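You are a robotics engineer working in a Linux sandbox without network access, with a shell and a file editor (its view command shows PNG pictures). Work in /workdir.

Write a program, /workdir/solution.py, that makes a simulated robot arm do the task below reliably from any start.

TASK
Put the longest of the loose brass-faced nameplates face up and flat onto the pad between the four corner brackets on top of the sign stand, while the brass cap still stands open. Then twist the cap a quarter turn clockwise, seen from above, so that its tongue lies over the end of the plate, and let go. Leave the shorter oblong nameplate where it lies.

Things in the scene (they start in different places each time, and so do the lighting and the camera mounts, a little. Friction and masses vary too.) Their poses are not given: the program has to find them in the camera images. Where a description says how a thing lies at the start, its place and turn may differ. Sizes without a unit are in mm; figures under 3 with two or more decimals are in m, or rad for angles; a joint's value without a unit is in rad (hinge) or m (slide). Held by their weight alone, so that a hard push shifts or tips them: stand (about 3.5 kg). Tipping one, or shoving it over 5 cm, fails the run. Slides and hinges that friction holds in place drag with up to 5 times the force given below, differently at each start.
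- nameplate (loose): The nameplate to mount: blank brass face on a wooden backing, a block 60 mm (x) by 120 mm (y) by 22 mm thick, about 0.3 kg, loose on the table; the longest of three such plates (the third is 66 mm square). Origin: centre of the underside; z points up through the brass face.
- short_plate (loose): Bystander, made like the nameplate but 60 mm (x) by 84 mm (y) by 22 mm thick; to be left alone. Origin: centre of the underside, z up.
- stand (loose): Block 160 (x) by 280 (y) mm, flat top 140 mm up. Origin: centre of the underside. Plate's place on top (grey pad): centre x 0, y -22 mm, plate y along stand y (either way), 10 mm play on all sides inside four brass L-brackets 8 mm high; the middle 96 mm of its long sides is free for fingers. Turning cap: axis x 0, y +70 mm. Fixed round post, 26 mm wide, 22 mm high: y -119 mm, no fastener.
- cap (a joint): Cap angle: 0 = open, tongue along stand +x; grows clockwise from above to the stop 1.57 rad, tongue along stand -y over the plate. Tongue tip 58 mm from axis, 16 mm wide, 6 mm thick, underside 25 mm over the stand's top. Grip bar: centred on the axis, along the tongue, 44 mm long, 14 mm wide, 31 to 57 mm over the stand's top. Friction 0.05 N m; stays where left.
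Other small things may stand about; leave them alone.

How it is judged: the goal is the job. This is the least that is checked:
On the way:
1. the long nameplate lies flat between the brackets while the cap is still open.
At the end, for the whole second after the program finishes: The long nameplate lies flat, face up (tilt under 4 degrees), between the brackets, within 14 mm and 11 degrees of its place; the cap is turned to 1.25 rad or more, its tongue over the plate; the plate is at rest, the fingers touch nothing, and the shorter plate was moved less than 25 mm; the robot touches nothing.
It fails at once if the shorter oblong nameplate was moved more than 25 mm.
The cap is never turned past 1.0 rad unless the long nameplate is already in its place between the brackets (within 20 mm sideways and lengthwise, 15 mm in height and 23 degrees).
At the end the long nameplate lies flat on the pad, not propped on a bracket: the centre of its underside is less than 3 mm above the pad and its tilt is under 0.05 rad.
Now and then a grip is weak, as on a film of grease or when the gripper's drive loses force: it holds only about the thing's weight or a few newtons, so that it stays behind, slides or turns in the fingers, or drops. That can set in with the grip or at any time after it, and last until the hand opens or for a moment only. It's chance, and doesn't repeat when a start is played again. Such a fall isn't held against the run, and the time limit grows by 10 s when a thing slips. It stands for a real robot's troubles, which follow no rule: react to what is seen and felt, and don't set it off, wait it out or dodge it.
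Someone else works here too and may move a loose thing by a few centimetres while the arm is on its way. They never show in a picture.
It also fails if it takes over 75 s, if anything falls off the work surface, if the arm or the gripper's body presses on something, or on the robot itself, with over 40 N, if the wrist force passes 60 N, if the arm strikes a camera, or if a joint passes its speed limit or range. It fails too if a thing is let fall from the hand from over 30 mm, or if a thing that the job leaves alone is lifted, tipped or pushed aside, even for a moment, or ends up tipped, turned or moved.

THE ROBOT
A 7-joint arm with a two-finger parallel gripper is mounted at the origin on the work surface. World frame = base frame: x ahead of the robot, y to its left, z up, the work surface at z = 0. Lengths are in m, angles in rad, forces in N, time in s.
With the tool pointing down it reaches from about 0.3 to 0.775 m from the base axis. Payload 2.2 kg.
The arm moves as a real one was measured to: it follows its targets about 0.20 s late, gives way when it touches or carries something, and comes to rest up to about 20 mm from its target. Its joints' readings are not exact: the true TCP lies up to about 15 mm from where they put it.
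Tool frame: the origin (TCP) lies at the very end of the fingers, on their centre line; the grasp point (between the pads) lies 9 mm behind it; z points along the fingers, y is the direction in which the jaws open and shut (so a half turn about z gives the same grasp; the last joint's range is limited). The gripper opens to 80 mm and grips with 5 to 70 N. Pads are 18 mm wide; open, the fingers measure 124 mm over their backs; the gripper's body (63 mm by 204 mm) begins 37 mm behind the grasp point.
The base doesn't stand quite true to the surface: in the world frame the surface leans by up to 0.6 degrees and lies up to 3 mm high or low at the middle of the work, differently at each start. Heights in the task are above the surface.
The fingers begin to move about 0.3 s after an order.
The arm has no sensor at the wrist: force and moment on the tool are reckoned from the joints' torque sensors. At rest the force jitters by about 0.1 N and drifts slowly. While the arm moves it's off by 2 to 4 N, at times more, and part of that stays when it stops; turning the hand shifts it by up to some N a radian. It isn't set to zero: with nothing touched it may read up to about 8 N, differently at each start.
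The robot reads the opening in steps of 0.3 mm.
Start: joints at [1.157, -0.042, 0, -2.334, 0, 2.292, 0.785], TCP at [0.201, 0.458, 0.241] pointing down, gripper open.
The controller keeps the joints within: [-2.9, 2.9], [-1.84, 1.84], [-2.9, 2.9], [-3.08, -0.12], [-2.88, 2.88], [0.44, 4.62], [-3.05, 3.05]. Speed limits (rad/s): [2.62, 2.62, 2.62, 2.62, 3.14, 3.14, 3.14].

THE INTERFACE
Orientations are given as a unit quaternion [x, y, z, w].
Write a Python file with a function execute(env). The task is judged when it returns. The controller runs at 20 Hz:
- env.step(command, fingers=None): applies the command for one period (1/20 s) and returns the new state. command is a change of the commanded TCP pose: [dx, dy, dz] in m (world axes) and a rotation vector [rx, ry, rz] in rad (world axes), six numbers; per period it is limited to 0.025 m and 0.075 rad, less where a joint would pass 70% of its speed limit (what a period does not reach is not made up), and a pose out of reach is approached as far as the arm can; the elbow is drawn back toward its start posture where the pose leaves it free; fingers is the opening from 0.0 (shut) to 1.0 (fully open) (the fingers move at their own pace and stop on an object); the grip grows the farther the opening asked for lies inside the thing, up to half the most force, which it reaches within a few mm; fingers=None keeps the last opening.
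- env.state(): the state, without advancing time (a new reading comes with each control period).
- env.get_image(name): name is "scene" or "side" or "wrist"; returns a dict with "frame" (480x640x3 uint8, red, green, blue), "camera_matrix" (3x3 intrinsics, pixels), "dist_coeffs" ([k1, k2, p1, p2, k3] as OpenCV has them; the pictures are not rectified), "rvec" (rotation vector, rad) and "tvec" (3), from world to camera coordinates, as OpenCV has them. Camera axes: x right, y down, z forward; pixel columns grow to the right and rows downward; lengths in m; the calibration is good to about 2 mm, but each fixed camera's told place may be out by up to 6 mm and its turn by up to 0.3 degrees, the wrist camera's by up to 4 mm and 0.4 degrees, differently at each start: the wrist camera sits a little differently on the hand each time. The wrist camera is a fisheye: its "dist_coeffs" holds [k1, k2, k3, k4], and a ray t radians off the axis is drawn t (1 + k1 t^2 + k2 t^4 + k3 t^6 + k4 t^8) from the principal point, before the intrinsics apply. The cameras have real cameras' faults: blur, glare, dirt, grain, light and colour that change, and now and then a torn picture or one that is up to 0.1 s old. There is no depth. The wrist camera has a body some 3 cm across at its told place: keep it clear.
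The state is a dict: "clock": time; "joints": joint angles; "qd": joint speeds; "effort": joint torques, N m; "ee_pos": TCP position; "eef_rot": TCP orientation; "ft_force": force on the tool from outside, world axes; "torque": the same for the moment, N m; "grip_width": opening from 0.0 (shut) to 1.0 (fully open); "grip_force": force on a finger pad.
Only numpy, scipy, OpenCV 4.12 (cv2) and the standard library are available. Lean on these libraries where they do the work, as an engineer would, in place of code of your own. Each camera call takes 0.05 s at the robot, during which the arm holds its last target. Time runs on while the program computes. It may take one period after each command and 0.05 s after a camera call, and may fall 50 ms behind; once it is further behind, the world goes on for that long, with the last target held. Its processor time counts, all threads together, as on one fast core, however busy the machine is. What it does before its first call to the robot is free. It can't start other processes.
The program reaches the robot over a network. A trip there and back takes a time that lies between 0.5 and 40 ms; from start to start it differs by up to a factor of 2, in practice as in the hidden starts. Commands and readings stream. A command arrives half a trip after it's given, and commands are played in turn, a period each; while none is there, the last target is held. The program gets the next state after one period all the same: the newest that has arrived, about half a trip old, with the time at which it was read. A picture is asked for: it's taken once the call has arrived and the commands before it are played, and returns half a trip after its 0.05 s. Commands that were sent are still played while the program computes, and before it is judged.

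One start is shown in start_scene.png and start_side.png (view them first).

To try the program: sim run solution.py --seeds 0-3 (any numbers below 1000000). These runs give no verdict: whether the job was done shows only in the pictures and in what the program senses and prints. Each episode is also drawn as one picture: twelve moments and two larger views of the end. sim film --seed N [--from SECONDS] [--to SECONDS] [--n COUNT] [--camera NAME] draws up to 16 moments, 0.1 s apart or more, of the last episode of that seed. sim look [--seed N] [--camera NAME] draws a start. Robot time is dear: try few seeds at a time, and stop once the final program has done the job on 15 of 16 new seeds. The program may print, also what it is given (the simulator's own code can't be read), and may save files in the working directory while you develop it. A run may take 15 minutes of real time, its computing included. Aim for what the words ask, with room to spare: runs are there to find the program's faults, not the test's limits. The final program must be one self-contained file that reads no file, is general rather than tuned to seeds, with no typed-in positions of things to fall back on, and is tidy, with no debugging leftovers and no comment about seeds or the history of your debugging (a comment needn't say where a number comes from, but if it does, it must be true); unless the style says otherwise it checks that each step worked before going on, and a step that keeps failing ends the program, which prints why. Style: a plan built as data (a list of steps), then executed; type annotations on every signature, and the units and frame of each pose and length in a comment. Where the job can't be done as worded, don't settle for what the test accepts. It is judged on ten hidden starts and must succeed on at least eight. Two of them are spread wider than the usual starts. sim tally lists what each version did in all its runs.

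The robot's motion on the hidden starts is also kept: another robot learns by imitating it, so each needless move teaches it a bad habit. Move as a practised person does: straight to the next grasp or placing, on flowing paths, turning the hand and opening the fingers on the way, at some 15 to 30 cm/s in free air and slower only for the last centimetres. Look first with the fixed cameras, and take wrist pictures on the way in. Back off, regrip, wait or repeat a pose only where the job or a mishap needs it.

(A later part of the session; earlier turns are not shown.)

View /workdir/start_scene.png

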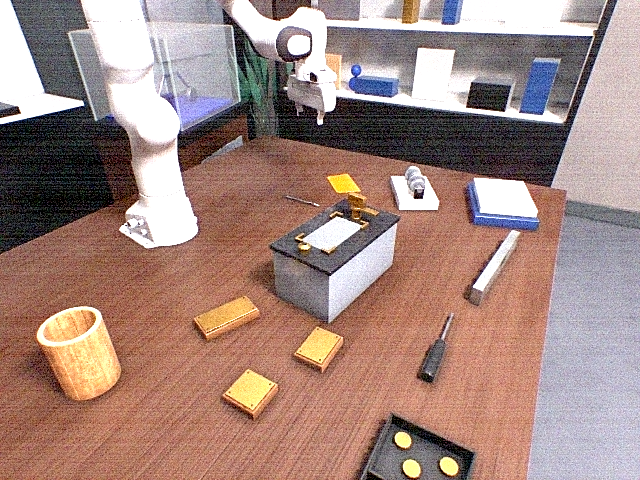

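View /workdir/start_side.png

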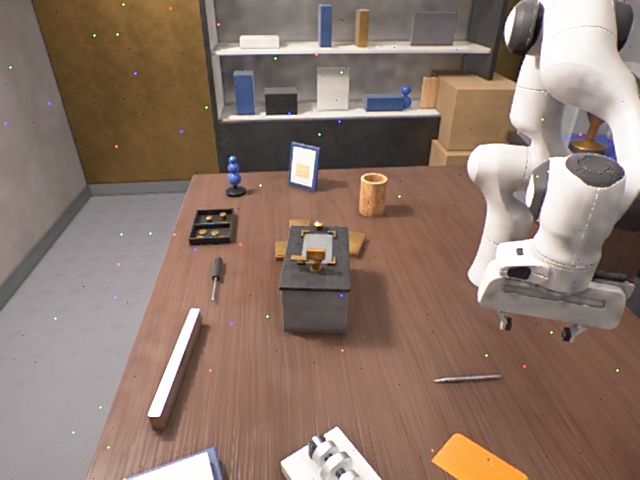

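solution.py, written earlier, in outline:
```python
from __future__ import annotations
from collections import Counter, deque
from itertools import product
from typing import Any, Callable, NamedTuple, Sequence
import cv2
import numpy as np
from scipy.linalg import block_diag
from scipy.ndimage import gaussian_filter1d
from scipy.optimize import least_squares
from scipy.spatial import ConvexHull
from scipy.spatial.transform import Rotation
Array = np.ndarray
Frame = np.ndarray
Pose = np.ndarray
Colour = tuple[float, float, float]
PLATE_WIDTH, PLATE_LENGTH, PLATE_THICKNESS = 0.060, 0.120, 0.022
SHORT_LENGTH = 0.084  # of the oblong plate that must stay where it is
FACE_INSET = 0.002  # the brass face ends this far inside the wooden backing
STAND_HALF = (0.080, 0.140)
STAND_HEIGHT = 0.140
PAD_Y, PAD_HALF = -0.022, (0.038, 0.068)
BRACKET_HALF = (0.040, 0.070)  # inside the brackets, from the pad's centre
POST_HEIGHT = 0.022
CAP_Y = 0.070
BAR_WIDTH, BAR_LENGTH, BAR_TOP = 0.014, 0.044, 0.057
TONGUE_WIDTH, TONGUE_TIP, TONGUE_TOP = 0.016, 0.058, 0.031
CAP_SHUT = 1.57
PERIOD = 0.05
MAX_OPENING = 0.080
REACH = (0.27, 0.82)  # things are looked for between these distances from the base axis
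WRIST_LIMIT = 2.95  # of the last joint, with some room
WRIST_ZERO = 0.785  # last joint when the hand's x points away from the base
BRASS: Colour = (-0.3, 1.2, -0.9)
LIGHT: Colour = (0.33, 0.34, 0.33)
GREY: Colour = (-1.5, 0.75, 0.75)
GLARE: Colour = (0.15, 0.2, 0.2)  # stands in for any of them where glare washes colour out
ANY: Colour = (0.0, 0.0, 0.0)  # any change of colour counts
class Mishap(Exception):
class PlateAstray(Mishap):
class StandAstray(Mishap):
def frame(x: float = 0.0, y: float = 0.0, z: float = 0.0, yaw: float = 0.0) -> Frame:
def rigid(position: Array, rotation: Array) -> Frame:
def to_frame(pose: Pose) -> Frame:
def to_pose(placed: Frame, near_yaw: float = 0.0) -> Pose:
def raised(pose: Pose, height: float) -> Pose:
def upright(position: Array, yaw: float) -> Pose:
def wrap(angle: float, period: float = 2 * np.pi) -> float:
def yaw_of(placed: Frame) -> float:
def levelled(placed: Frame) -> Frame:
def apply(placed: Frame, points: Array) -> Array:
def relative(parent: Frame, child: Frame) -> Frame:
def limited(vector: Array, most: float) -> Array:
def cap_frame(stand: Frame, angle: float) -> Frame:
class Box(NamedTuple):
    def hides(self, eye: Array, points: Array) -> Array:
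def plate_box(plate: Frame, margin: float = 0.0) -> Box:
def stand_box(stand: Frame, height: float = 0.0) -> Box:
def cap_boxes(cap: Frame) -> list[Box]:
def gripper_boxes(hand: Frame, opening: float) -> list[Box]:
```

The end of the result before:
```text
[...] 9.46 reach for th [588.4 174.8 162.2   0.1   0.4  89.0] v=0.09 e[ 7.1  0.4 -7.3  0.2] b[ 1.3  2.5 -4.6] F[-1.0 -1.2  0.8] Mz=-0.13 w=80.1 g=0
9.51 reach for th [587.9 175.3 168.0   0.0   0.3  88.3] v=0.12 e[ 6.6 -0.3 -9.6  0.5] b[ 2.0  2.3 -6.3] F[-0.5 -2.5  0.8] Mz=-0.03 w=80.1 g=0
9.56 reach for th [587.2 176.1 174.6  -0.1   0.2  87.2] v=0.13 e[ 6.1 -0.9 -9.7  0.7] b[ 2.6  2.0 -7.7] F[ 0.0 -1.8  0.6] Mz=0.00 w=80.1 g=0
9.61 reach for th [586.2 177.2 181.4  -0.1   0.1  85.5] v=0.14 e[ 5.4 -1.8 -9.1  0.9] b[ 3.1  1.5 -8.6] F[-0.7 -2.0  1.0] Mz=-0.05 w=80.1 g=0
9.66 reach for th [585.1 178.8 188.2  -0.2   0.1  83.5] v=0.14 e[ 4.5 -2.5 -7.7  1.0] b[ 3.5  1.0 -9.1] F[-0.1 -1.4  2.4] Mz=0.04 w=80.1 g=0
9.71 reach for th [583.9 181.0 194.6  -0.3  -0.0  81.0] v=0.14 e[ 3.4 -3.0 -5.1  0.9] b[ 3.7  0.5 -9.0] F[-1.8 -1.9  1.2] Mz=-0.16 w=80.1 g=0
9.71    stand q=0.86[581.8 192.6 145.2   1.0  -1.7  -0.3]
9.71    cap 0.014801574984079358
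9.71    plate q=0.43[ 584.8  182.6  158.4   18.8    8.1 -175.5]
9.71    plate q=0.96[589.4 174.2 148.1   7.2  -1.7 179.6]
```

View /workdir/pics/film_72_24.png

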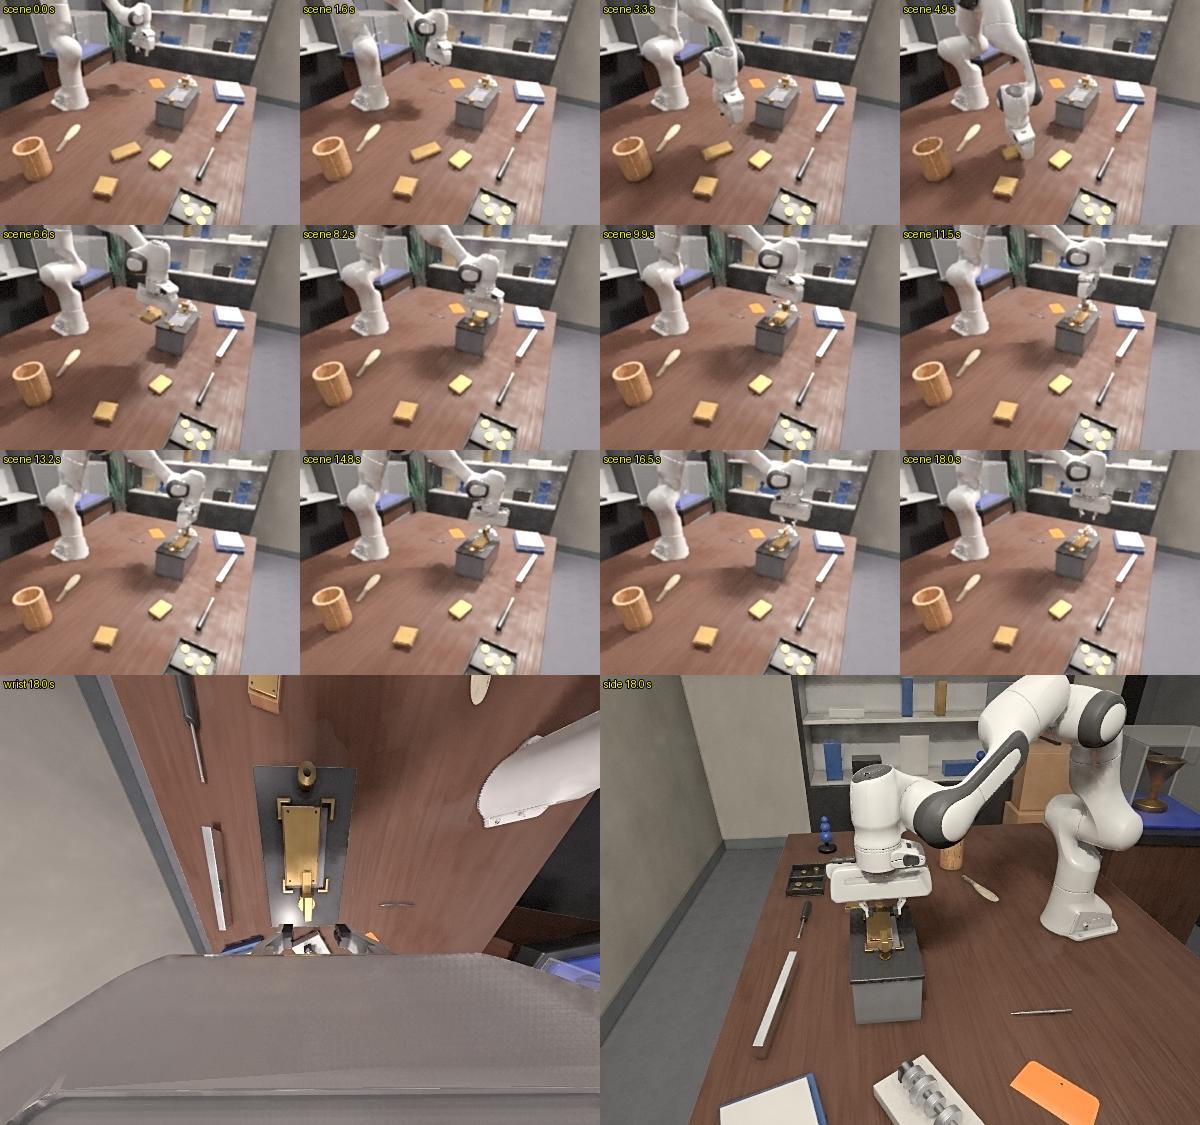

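```bash
cd /workdir && python3 - <<'E'
import sys,pickle;sys.path.insert(0,'.')
from solution import *
log,ims,ev=pickle.load(open('data/run_4425222.pkl','rb'))
W=[m for m in ims if m[0]=='wrist' and m[3]]
o=[]
for t,(x,y) in ((7.26,(250,120)),(9.71,(230,150)),(11.73,(350,150)),(16.62,(250,40))):
    m=min(W,key=lambda m:abs(m[3]['clock']-t));fr=cv2.imdecode(m[1]['frame'],1)[...,::-1]
    o.append(cv2.resize(fr[y:y+200,x:x+200],None,fx=3,fy=3,interpolation=cv2.INTER_CUBIC))
f=cv2.imread('pics/film_72_24.png')
o.append(cv2.resize(f[780:930,230:380],(600,600),interpolation=cv2.INTER_CUBIC));o.append(cv2.resize(f[880:980,830:930],(600,600),interpolation=cv2.INTER_CUBIC))
cv2.imwrite('pics/t.png',np.vstack([np.hstack(o[:3]),np.hstack(o[3:])]))
E
```

View /workdir/pics/t.png

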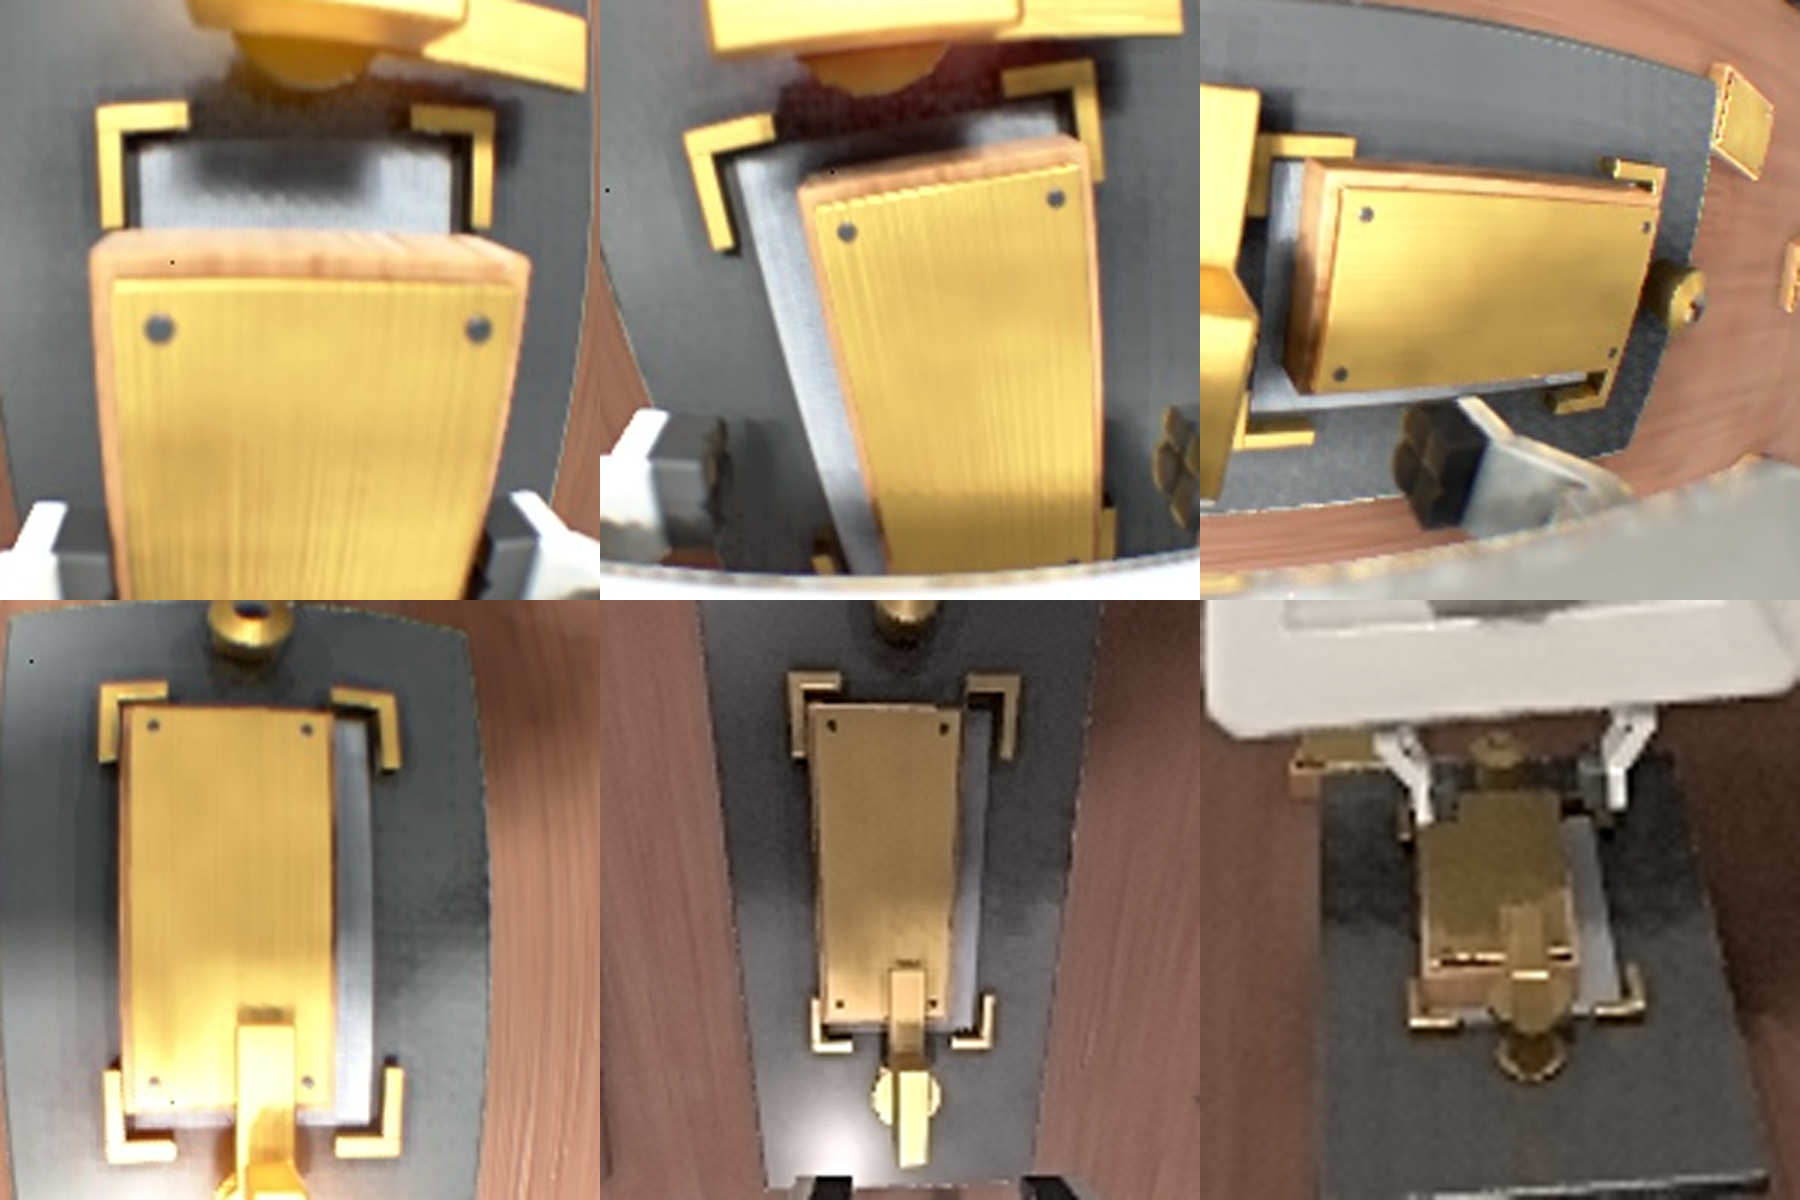

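```bash
cd /workdir && cat > dev/td.py <<'E'
import sys,pickle,glob,os;sys.path.insert(0,'.')
from solution import *
np.set_printoptions(precision=1,suppress=True,linewidth=200)
for k in sorted(glob.glob('data/run*'),key=os.path.getmtime):
    log,ims,ev=pickle.load(open(k,'rb'))
    C=[m[3] for m in ims if m[2]=='reach for the cap'];S=[m[3] for m in ims if m[2]=='set the plate down']
    if not C: continue
    L=[l for l in log if l[0]=='set the plate down'];R=[l for l in log if l[0]=='release the plate']
    c=C[0];z=L[-1][1]['ee_pos'][2]
    i=next(i for i,l in enumerate(L) if i>len(L)-40 and l[1]['ee_pos'][2]<z+.001 and l[1]['ee_pos'][2]>z-.002 and i>len(L)//2)
    h=R[-1][1];hand=rigid(h['ee_pos'],Rotation.from_quat(h['eef_rot']).as_matrix()*(1,-1,-1))
    print(k[9:-4],'h',round((c['plate'][2,3]-c['stand'][2,3])*1e3,1),'tcp-stand',round((z-c['stand'][2,3])*1e3,1),'held0',round(S[0]['held'][2,3]*1e3,1),'heldN',to_pose(S[-1]['held'])[[0,2,4]]*(1e3,1e3,57),'press',round(L[-1][1]['clock']-L[i][1]['clock'],2),'slide',(h['ee_pos']-L[i][1]['ee_pos'])[:2]*1e3,'e',L[i][5][:2]*1e3,'standz',np.array([x['stand'][2,3] for x in S[-2:]+C[:4]])*1e3)
E
python3 dev/td.py
```

```text
4355651 h 3.6 tcp-stand 9.2 held0 -7.0 heldN [ 2.4 -6.5  0.7] press 0.0 slide [ 2.1 -1.2] e [0.7 1.2] standz [135.8 146.2 139.8 142.3 142.3]
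4175252 h 3.6 tcp-stand 10.1 held0 -8.0 heldN [ 0.2 -7.4  0.9] press 0.0 slide [1.5 0.3] e [1.6 1. ] standz [147.2 147.2 140.9 142.3 142.3 143. ]
4386653 h 1.9 tcp-stand 9.2 held0 -6.6 heldN [ 2.5 -7.  -0.2] press 1.93 slide [ 72.  347.9] e [-0.3  1.6] standz [153.  147.5 146.8 147.2 147.2]
4292612 h 3.3 tcp-stand 10.1 held0 -8.9 heldN [ 9.3 -6.1  4.4] press 0.0 slide [2.4 0.9] e [-1.6 -0.8] standz [148.7 147.4 148.5 148.5 149.1]
4320617 h -0.7 tcp-stand 6.2 held0 -7.1 heldN [ 0.3 -6.4 -0.2] press 0.0 slide [1.  0.2] e [4.2 1.3] standz [145.9 145.9 145.9 146.  146.3 146.3]
4098006 h 0.4 tcp-stand 7.4 held0 -8.1 heldN [ 4.1 -6.8  3.2] press 0.0 slide [1.6 0. ] e [-0.1 -0.5] standz [138.5 138.5 139.4 139.5 139.5 139.5]
4527038 h -1.7 tcp-stand 10.0 held0 -8.0 heldN [ 14.8 -11.1  -1.9] press 0.35 slide [2.1 0.6] e [0.7 0.1] standz [144.  143.6 143.6 143.6 143.4 143.2]
4640508 h 2.4 tcp-stand 9.2 held0 -8.6 heldN [ 1.2 -7.   1.4] press 0.0 slide [1.6 0.2] e [ 2.9 -0.4] standz [139.5 141.4 141.4 142.3 142.9 143.6]
4110465 h -0.5 tcp-stand 5.5 held0 -7.4 heldN [ 2.3 -5.4  0.3] press 0.0 slide [0.8 0.3] e [3.3 2.5] standz [146.5 146.  145.4 145.4 145.6 145.9]
4504857 h -4.9 tcp-stand 5.1 held0 -9.0 heldN [ 1.7 -9.7  0.4] press 0.0 slide [2.2 0.3] e [ 0.3 -0.1] standz [129.4 129.4 147.8 145.1 145.2 145.1]
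4509396 h -3.1 tcp-stand 7.5 held0 -8.7 heldN [ 0.3 -9.8  1.2] press 0.0 slide [1.5 0.6] e [0.5 0. ] standz [141.  142.9 142.9 142.9 141.6 141.6]
4506104 h 0.8 tcp-stand 8.0 held0 -6.4 heldN [ 1.6 -6.4  2. ] press 0.0 slide [1.7 0.3] e [3.  2.2] standz [145.7 146.8 146.8 147.4 147.4 147.4]
4179175 h 1.0 tcp-stand 9.8 held0 -7.6 heldN [ 1.8 -6.4  2.5] press 0.0 slide [1.1 0. ] e [4.3 0.5] standz [146.3 147.5 147.5 148.4 149.6 148.9]
4255075 h -1.1 tcp-stand 4.9 held0 -8.4 heldN [ 2.3 -5.3  0.3] press 0.0 slide [0.9 0.6] e [4.5 0.9] standz [148.3 145.9 145.9 145.2 145.2 145.2]
4218511 h 1.7 tcp-stand 8.2 held0 -6.0 heldN [ 4.  -4.7  2.2] press 0.0 slide [1.7 1.7] e [4.2 0.7] standz [146.8 146.8 147.4 147.4 147.7 148.6]
4611507 h 1.2 tcp-stand 10.1 held0 -8.5 heldN [ 4.8 -7.3  3.1] press 0.0 slide [3.1 0.5] e [-1.  -0.7] standz [142.3 142.4 143.2 143.4 143.9 144.1]
4425222 h 4.5 tcp-stand 12.5 held0 -5.0 heldN [ -4.5 -11.5  -3.5] press 0.6 slide [ 4.9 -1. ] e [2.1 1.9] standz [149.6 142.2 143.6 143.6 145.1 145.5]
3969443 h 0.2 tcp-stand 7.2 held0 -5.9 heldN [-1.7 -5.9  4. ] press 0.0 slide [1.5 0.5] e [2.9 1.8] standz [148.1 148.1 148.1 148.1 147.9 147.2]
4240364 h -0.4 tcp-stand 4.9 held0 -7.7 heldN [ 2.5 -6.8 -3.8] press 0.0 slide [0.3 0.3] e [ 3.9 -1.3] standz [144.4 144.4 140.9 140.9 140.2 139.7]
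```

```bash
cd /workdir && cat > dev/seat.py <<'E'
import sys,pickle,glob,os;sys.path.insert(0,'.')
from solution import *
np.set_printoptions(precision=1,suppress=True,linewidth=200)
for k in sorted(glob.glob('data/run*'),key=os.path.getmtime):
    log,ims,ev=pickle.load(open(k,'rb'));out=[];ly=None
    for n,im,ph,j in ims:
        if ph in('reach for the cap','let go and check') and n=='wrist':
            v=View(dict(im,frame=cv2.imdecode(im['frame'],1)),True);hand=v.camera@np.linalg.inv(j['mount']);g=gripper_boxes(hand,j['width'])
            if ly is None: r=relative(levelled(j['stand']),j['plate']);ly=frame(*r[:2,3],0,yaw_of(r));out.append(f'({r[0,3]*1e3:.1f},{(r[1,3]-PAD_Y)*1e3:.1f})')
            v.blockers=[*g,plate_box(j['stand']@ly,.003)]
            s=fit(v,STAND.outline,levelled(j['stand']),RESTING)
            if s.quality<.65: out.append('nostand');continue
            v.blockers=[*g,*cap_boxes(cap_frame(s.placed,j['cap']))]
            p=fit(v,PLATE.outline,s.placed@ly,LEVEL);r=relative(s.placed,p.placed)
            out.append(f'{p.quality:.2f}:{r[0,3]*1e3:.1f},{(r[1,3]-PAD_Y)*1e3:.1f},{np.degrees(wrap(yaw_of(r),np.pi)):.1f}')
            if p.quality>GOOD: ly=frame(*r[:2,3],0,yaw_of(r))
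    print(k[9:-4],'  '.join(out))
E
python3 dev/seat.py
```

```text
4355651 (2.6,-1.0)  0.81:7.1,-0.6,0.4  0.95:7.4,-0.4,0.5  0.82:7.2,-0.1,-0.8  0.96:6.3,-0.9,0.0
4175252 (2.7,1.8)  0.82:5.9,1.7,-0.2  0.95:6.1,-0.2,0.4  0.93:5.9,-0.2,-0.7  0.97:5.7,0.5,0.1  0.96:6.1,1.4,-0.5
4386653 (4.3,0.8)  0.96:7.2,3.1,-0.2  0.96:6.9,3.2,0.1  0.82:6.8,3.8,0.2  0.81:6.6,2.9,-0.4
4292612 (1.1,0.0)  0.96:1.5,1.1,-0.3  0.95:0.6,1.2,-0.7  0.82:1.3,1.4,0.1  0.68:1.0,1.0,-0.9
4320617 (5.1,2.9)  0.82:5.9,2.9,-0.6  0.93:5.7,2.9,-0.8  0.82:6.8,2.0,-0.4  0.82:7.0,2.4,-0.2  0.81:6.0,1.8,-0.5
4098006 (1.5,-0.5)  0.82:2.2,-0.4,0.2  0.96:2.3,-0.6,0.3  0.82:2.7,-2.4,0.1  0.97:3.0,-2.3,-0.5  0.86:2.3,-2.8,0.9  0.96:2.6,-1.2,-0.1
4527038 (3.4,-0.4)  0.97:5.6,-0.7,-0.2  0.97:5.2,-1.0,-0.1  0.97:4.7,-1.6,-0.1  0.97:5.1,-1.4,-0.0  0.96:5.4,-2.2,-0.0
4640508 (4.7,1.4)  0.82:5.9,1.8,-0.8  0.96:6.0,1.7,-1.0  0.82:5.8,1.8,-1.6  0.95:5.4,1.8,-2.0  0.96:5.3,1.7,-1.3
4110465 (4.0,3.7)  0.96:5.1,4.7,-1.2  0.96:4.5,5.5,-1.4  0.82:5.4,4.8,-1.0  0.89:5.6,4.3,-0.9  0.81:4.9,4.2,-1.0
4504857 (1.4,0.4)  0.97:3.0,0.6,0.1  0.97:3.6,0.6,0.3  0.97:4.0,-0.5,-0.1  0.97:3.7,-2.2,-0.0  0.97:3.2,-2.5,0.1  0.96:4.8,-0.4,0.8
4509396 (2.0,0.5)  0.82:3.6,-0.0,0.9  0.96:2.5,-2.0,0.5  0.82:2.6,-1.5,0.6  0.97:2.8,-2.9,0.7  0.97:3.0,-1.8,0.2  0.96:3.1,-1.6,0.3  0.96:3.0,0.4,0.3
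4506104 (4.6,2.8)  0.94:5.5,3.0,-1.0  0.96:4.9,3.5,-1.8  0.82:6.0,2.9,-1.7  0.93:6.5,3.6,-1.1  0.81:4.4,3.6,-2.5
4179175 (4.5,1.2)  0.82:7.0,0.6,-0.8  0.95:7.0,0.9,-0.3  0.93:6.8,0.5,-1.4  0.97:6.1,1.0,-0.5  0.97:5.5,0.3,-0.4  0.96:6.6,0.3,-0.5
4255075 (4.8,3.2)  0.82:6.1,3.6,-1.1  0.95:5.5,4.3,-1.3  0.82:6.2,3.3,-1.4  0.93:7.0,3.5,-1.2  0.69:5.7,4.2,0.1
4218511 (5.5,2.6)  0.95:7.5,5.9,0.7  0.97:7.6,2.9,-0.2  0.82:5.8,3.5,-0.3  0.95:6.5,3.7,-0.2  0.68:5.7,4.0,0.4
4611507 (2.1,-0.8)  0.82:3.9,-0.5,0.1  0.95:3.9,-1.6,0.3  0.82:3.9,-2.1,-0.1  0.96:2.9,-2.0,0.2  0.97:3.1,-2.2,0.4  0.96:4.1,0.3,-0.2
4499408 
4425222 (5.3,1.3)  0.81:7.9,-1.3,-1.3  0.96:9.1,-0.8,-0.9  0.90:10.2,-4.2,-1.0  0.97:10.0,-5.1,-1.4  0.97:7.2,-3.1,-0.3  0.94:7.8,-1.4,-0.8
3969443 (2.2,1.3)  0.81:3.5,3.0,-0.2  0.95:3.7,0.9,0.7  0.69:2.9,1.0,-0.6  0.93:3.5,2.0,-0.2  0.79:3.2,2.4,-0.5  0.81:2.7,2.4,-0.4
4240364 (1.0,-1.5)  0.97:2.0,-2.5,-0.6  0.97:1.7,-3.3,-0.4  0.97:1.4,-3.8,-0.8  0.97:2.0,-2.9,-0.4  0.94:0.4,-14.2,0.5  0.93:-0.1,-12.2,-0.2  0.93:1.6,-3.0,-0.7  0.96:2.3,-3.3,-0.2
```

```bash
cd /workdir && python3 dev/show.py 4240364 9 17 4 | cut -c1-170
```

View /workdir/pics/t.png

```text
9.03 reach for th [608.5 117.3 146.2   0.4   1.6 -85.5] v=0.00 e[ 3.7  0.5  8.9 -0.1] b[-4.0 -0.9  1.8] F[-4.8 -3.7 -1.2] Mz=-0.51 w=79.8 g=3
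9.22 reach for th [608.6 117.7 147.2   0.3   1.5 -85.4] v=0.01 e[ 3.5  0.5  1.3 -0.1] b[-2.4 -0.7  2.5] F[-0.2 -3.1 -7.5] Mz=-0.41 w=80.1 g=0
9.43 reach for th [610.3 123.0 163.3   0.3   0.5 -83.3] v=0.12 e[  5.5   2.1 -11.8  -0.5] b[ 0.4  0.3 -4.6] F[-0.1 -3.6 -7.4] Mz=-0.53 w=80.1 g=0
9.57    stand q=0.85[604.0 137.5 139.5  -1.6  -1.8   5.2]
9.57    cap None
9.57    plate q=0.97[608.5 113.8 139.6   0.1  -2.1   4.4]
9.72 reach for th [603.9 138.5 200.6   0.4   0.2 -69.9] v=0.14 e[ 3.4  3.4 -7.4 -0.3] b[ 2.2  2.2 -8.4] F[-1.2 -3.1 -6.9] Mz=-0.58 w=80.1 g=0
9.92 reach for th [600.0 148.1 212.5   0.4   0.1 -61.4] v=0.06 e[-1.8  2.7  3.8 -2.4] b[ 1.0  4.3 -5.8] F[-0.8 -2.9 -6.6] Mz=-0.47 w=80.1 g=0
9.97    stand q=0.80[604.6 136.9 140.5  -1.0  -1.5   5.2]
9.97    cap None
9.97    plate q=0.97[608.5 112.2 139.8  -0.1  -1.8   4.5]
10.21 reach for th [596.6 167.1 218.7   0.4   0.2 -43.1] v=0.05 e[-2.6  0.1 -1.3 -4.3] b[-0.6  4.3 -6.4] F[-1.3 -3.3 -6.6] Mz=-0.67 w=69.3 g=0
10.36    stand q=0.95[604.3 135.8 139.9  -1.4  -1.6   5.7]
10.36    cap 0.12492077030026273
10.36    plate q=0.97[608.6 110.4 140.1  -0.6  -2.2   4.7]
10.50 reach for th [594.5 183.8 225.1   0.3   0.1 -23.0] v=0.07 e[-2.9 -0.6 -0.5 -3.1] b[-2.0  4.1 -6.6] F[-0.1 -2.7 -8.2] Mz=-0.40 w=44.9 g=0
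10.70 reach for th [593.0 193.8 227.8   0.3   0.0 -13.4] v=0.04 e[-3.5 -1.5  3.7 -3.9] b[-4.2  3.1 -4.3] F[-0.7 -2.7 -6.0] Mz=-0.30 w=43.9 g=0
10.75    stand q=0.91[605.4 134.3 141.8  -0.5  -2.1   5.0]
10.75    cap 0.10822715023341564
10.75    plate q=0.97[608.3 108.4 139.3  -1.1  -1.5   4.8]
11.00 reach for th [589.8 203.8 214.9   0.0   1.0  -2.7] v=0.06 e[-4.8 -2.7  3.8 -0.7] b[-7.0  1.5 -1.7] F[-1.9 -3.0 -7.9] Mz=-0.18 w=43.9 g=0
11.15    stand q=0.96[603.8 141.4 135.3  -4.4  -2.0   5.3]
11.15    cap 0.3597119334007652
11.15    plate q=0.96[608.2 107.6 139.4  -1.2  -2.0   4.7]
11.29 reach for th [593.1 204.7 208.3   0.1   1.4  -1.5] v=0.02 e[-4.0 -1.7  0.6 -0.0] b[-9.0  0.5 -1.7] F[-0.8 -2.8 -6.8] Mz=-0.23 w=43.9 g=0
11.49 reach for th [595.1 206.0 207.3   0.1   1.4  -1.4] v=0.02 e[-0.5 -1.1  0.4  0.6] b[-9.3  0.1 -1.4] F[-1.3 -2.9 -6.5] Mz=-0.13 w=43.9 g=0
11.54    stand q=0.70[601.2 139.5 126.8   1.6   0.9   3.9]
11.54    stand q=0.96[605.0 134.6 141.1   0.1  -3.0   4.6]
11.54    cap 0.060867395897314325
11.54    plate q=0.95[608.7 108.8 139.8  -1.0  -3.4   4.7]
11.78 reach for th [595.2 213.0 202.8  -0.1   1.4  -0.8] v=0.02 e[ 0.2 -1.5  0.7  1.3] b[-9.1 -1.2 -0.8] F[-1.7 -4.1 -7.6] Mz=-0.29 w=43.9 g=0
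11.93    stand q=0.94[604.9 134.1 142.0   0.3  -2.0   4.8]
11.93    cap 0.0560476866474949
11.93    plate q=0.94[607.9 107.6 139.6  -1.2  -2.0   4.7]
12.08 reach for th [598.7 205.9 202.4  -0.3   1.2  -1.5] v=0.04 e[ 1.6  1.1 -1.4  1.2] b[-8.5 -0.3 -1.6] F[-2.0 -4.8 -6.3] Mz=-0.25 w=43.9 g=0
12.28 reach for th [599.9 204.6 197.3  -0.4   1.2  -1.4] v=0.04 e[ 4.3 -0.9  1.9 -0.1] b[-5.7 -1.1 -0.5] F[-2.3 -3.0 -6.4] Mz=-0.02 w=43.9 g=0
12.48 reach for th [598.8 205.6 185.1  -0.4   1.3  -0.3] v=0.06 e[ 3.4  1.4  2.3 -0.8] b[-4.0 -0.2  0.8] F[-2.6 -3.8 -7.0] Mz=-0.11 w=43.9 g=0
12.53 turn the cap
12.68 turn the cap [597.6 204.8 178.5  -0.5   1.3   0.6] v=0.02 e[ 1.8  1.6 -1.4 -0.6] b[-3.5  0.3  0.5] F[-1.6 -3.5 -6.7] Mz=-0.19 w=27.7 g=0
12.88 turn the cap [597.6 206.5 178.1  -0.5   1.1   1.0] v=0.00 e[ 1.5  3.2 -1.9 -0.2] b[-3.5  0.3  0.5] F[-2.7 -3.2 -3.9] Mz=-0.11 w=13.7 g=35
13.08 turn the cap [597.6 206.4 178.1  -0.6   1.1   1.0] v=0.00 e[ 1.6  3.0 -1.9 -0.1] b[-3.5  0.3  0.5] F[-3.6 -1.4 -4.1] Mz=-0.11 w=13.7 g=35
13.28 turn the cap [597.6 206.5 178.1  -0.5   1.1  -0.5] v=0.00 e[ 1.8  2.3 -1.9  0.7] b[-3.5  0.3  0.5] F[-2.7 -1.4 -3.4] Mz=0.12 w=13.7 g=35
13.48 turn the cap [597.6 206.7 178.1  -0.5   1.1  -8.6] v=0.00 e[ 2.3  1.4 -1.9  1.0] b[-3.5  0.3  0.5] F[-1.9 -3.2 -4.6] Mz=-0.17 w=13.7 g=35
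13.68 turn the cap [597.7 207.1 178.2  -0.4   1.1 -20.6] v=0.00 e[ 2.8  0.7 -1.8  0.9] b[-3.5  0.3  0.5] F[-2.5 -3.1 -4.6] Mz=-0.11 w=13.7 g=35
13.88 turn the cap [597.8 207.4 178.3  -0.3   1.1 -33.5] v=0.00 e[ 3.1  0.5 -1.8  0.7] b[-3.5  0.3  0.5] F[-1.7 -2.4 -5.4] Mz=-0.15 w=13.7 g=35
14.08 turn the cap [598.1 207.7 178.4  -0.2   1.0 -46.5] v=0.00 e[ 3.5  0.2 -1.6  0.3] b[-3.5  0.3  0.5] F[-0.9 -3.3 -9.0] Mz=-0.35 w=13.7 g=35
14.28 turn the cap [598.4 207.9 178.5  -0.2   0.8 -59.2] v=0.00 e[ 4.0 -0.1 -1.5  0.1] b[-3.5  0.3  0.5] F[-1.0 -2.9 -8.6] Mz=-0.49 w=13.7 g=35
14.48 turn the cap [598.7 208.1 178.6  -0.3   0.6 -71.6] v=0.00 e[ 4.4 -0.3 -1.5  0.1] b[-3.5  0.3  0.5] F[-1.0 -2.6 -9.3] Mz=-0.35 w=13.7 g=35
14.68 turn the cap [598.9 208.1 178.6  -0.4   0.5 -81.1] v=0.00 e[ 4.7 -0.5 -1.4  0.5] b[-3.5  0.3  0.5] F[ 0.6 -2.4 -8.8] Mz=-0.32 w=13.7 g=35
14.83 let go and check
14.88 let go and c [599.0 208.1 178.6  -0.4   0.5 -85.4] v=0.00 e[ 4.8 -0.8 -1.4  0.6] b[-3.5  0.3  0.5] F[-0.0 -4.5 -8.8] Mz=-0.46 w=13.7 g=35
15.08 let go and c [599.0 208.1 178.6  -0.4   0.5 -86.3] v=0.00 e[ 4.8 -1.0 -1.4  0.1] b[-3.5  0.3  0.5] F[-0.2 -3.9 -8.5] Mz=-0.17 w=14.0 g=35
15.28 let go and c [598.9 208.2 178.5  -0.4   0.5 -86.9] v=0.00 e[ 4.8 -1.0 -1.5 -0.3] b[-3.5  0.3  0.5] F[-1.2 -3.1 -6.8] Mz=-0.52 w=20.7 g=0
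15.48 let go and c [598.6 208.6 178.3  -0.4   0.5 -87.3] v=0.01 e[ 4.5 -0.8 -1.8 -0.9] b[-0.0 -0.4 -0.7] F[-1.4 -3.4 -6.9] Mz=-0.58 w=40.2 g=0
15.68 let go and c [598.1 211.3 181.5  -0.2   0.4 -87.1] v=0.04 e[ 4.0  1.4 -5.5 -0.8] b[ 1.7  0.4 -3.4] F[-1.6 -4.3 -8.0] Mz=-0.77 w=43.9 g=0
15.88 let go and c [595.6 212.6 204.9   0.1   0.4 -86.9] v=0.17 e[ 2.0  3.4 -9.4 -0.6] b[ 2.9  2.3 -8.6] F[-0.1 -2.1 -8.8] Mz=-0.30 w=43.9 g=0
16.08 let go and c [593.5 211.4 241.2   0.4   0.2 -86.8] v=0.16 e[-0.2  2.8 -1.5 -0.5] b[ 2.7  3.9 -9.2] F[-0.6 -1.8 -7.0] Mz=-0.33 w=43.9 g=0
16.08    stand q=0.85[605.7 136.8 141.1  -0.7  -1.9   4.9]
16.08    cap 1.5037323951177688
16.08    plate q=0.96[610.2 111.4 139.9  -1.0  -1.8   4.6]
```

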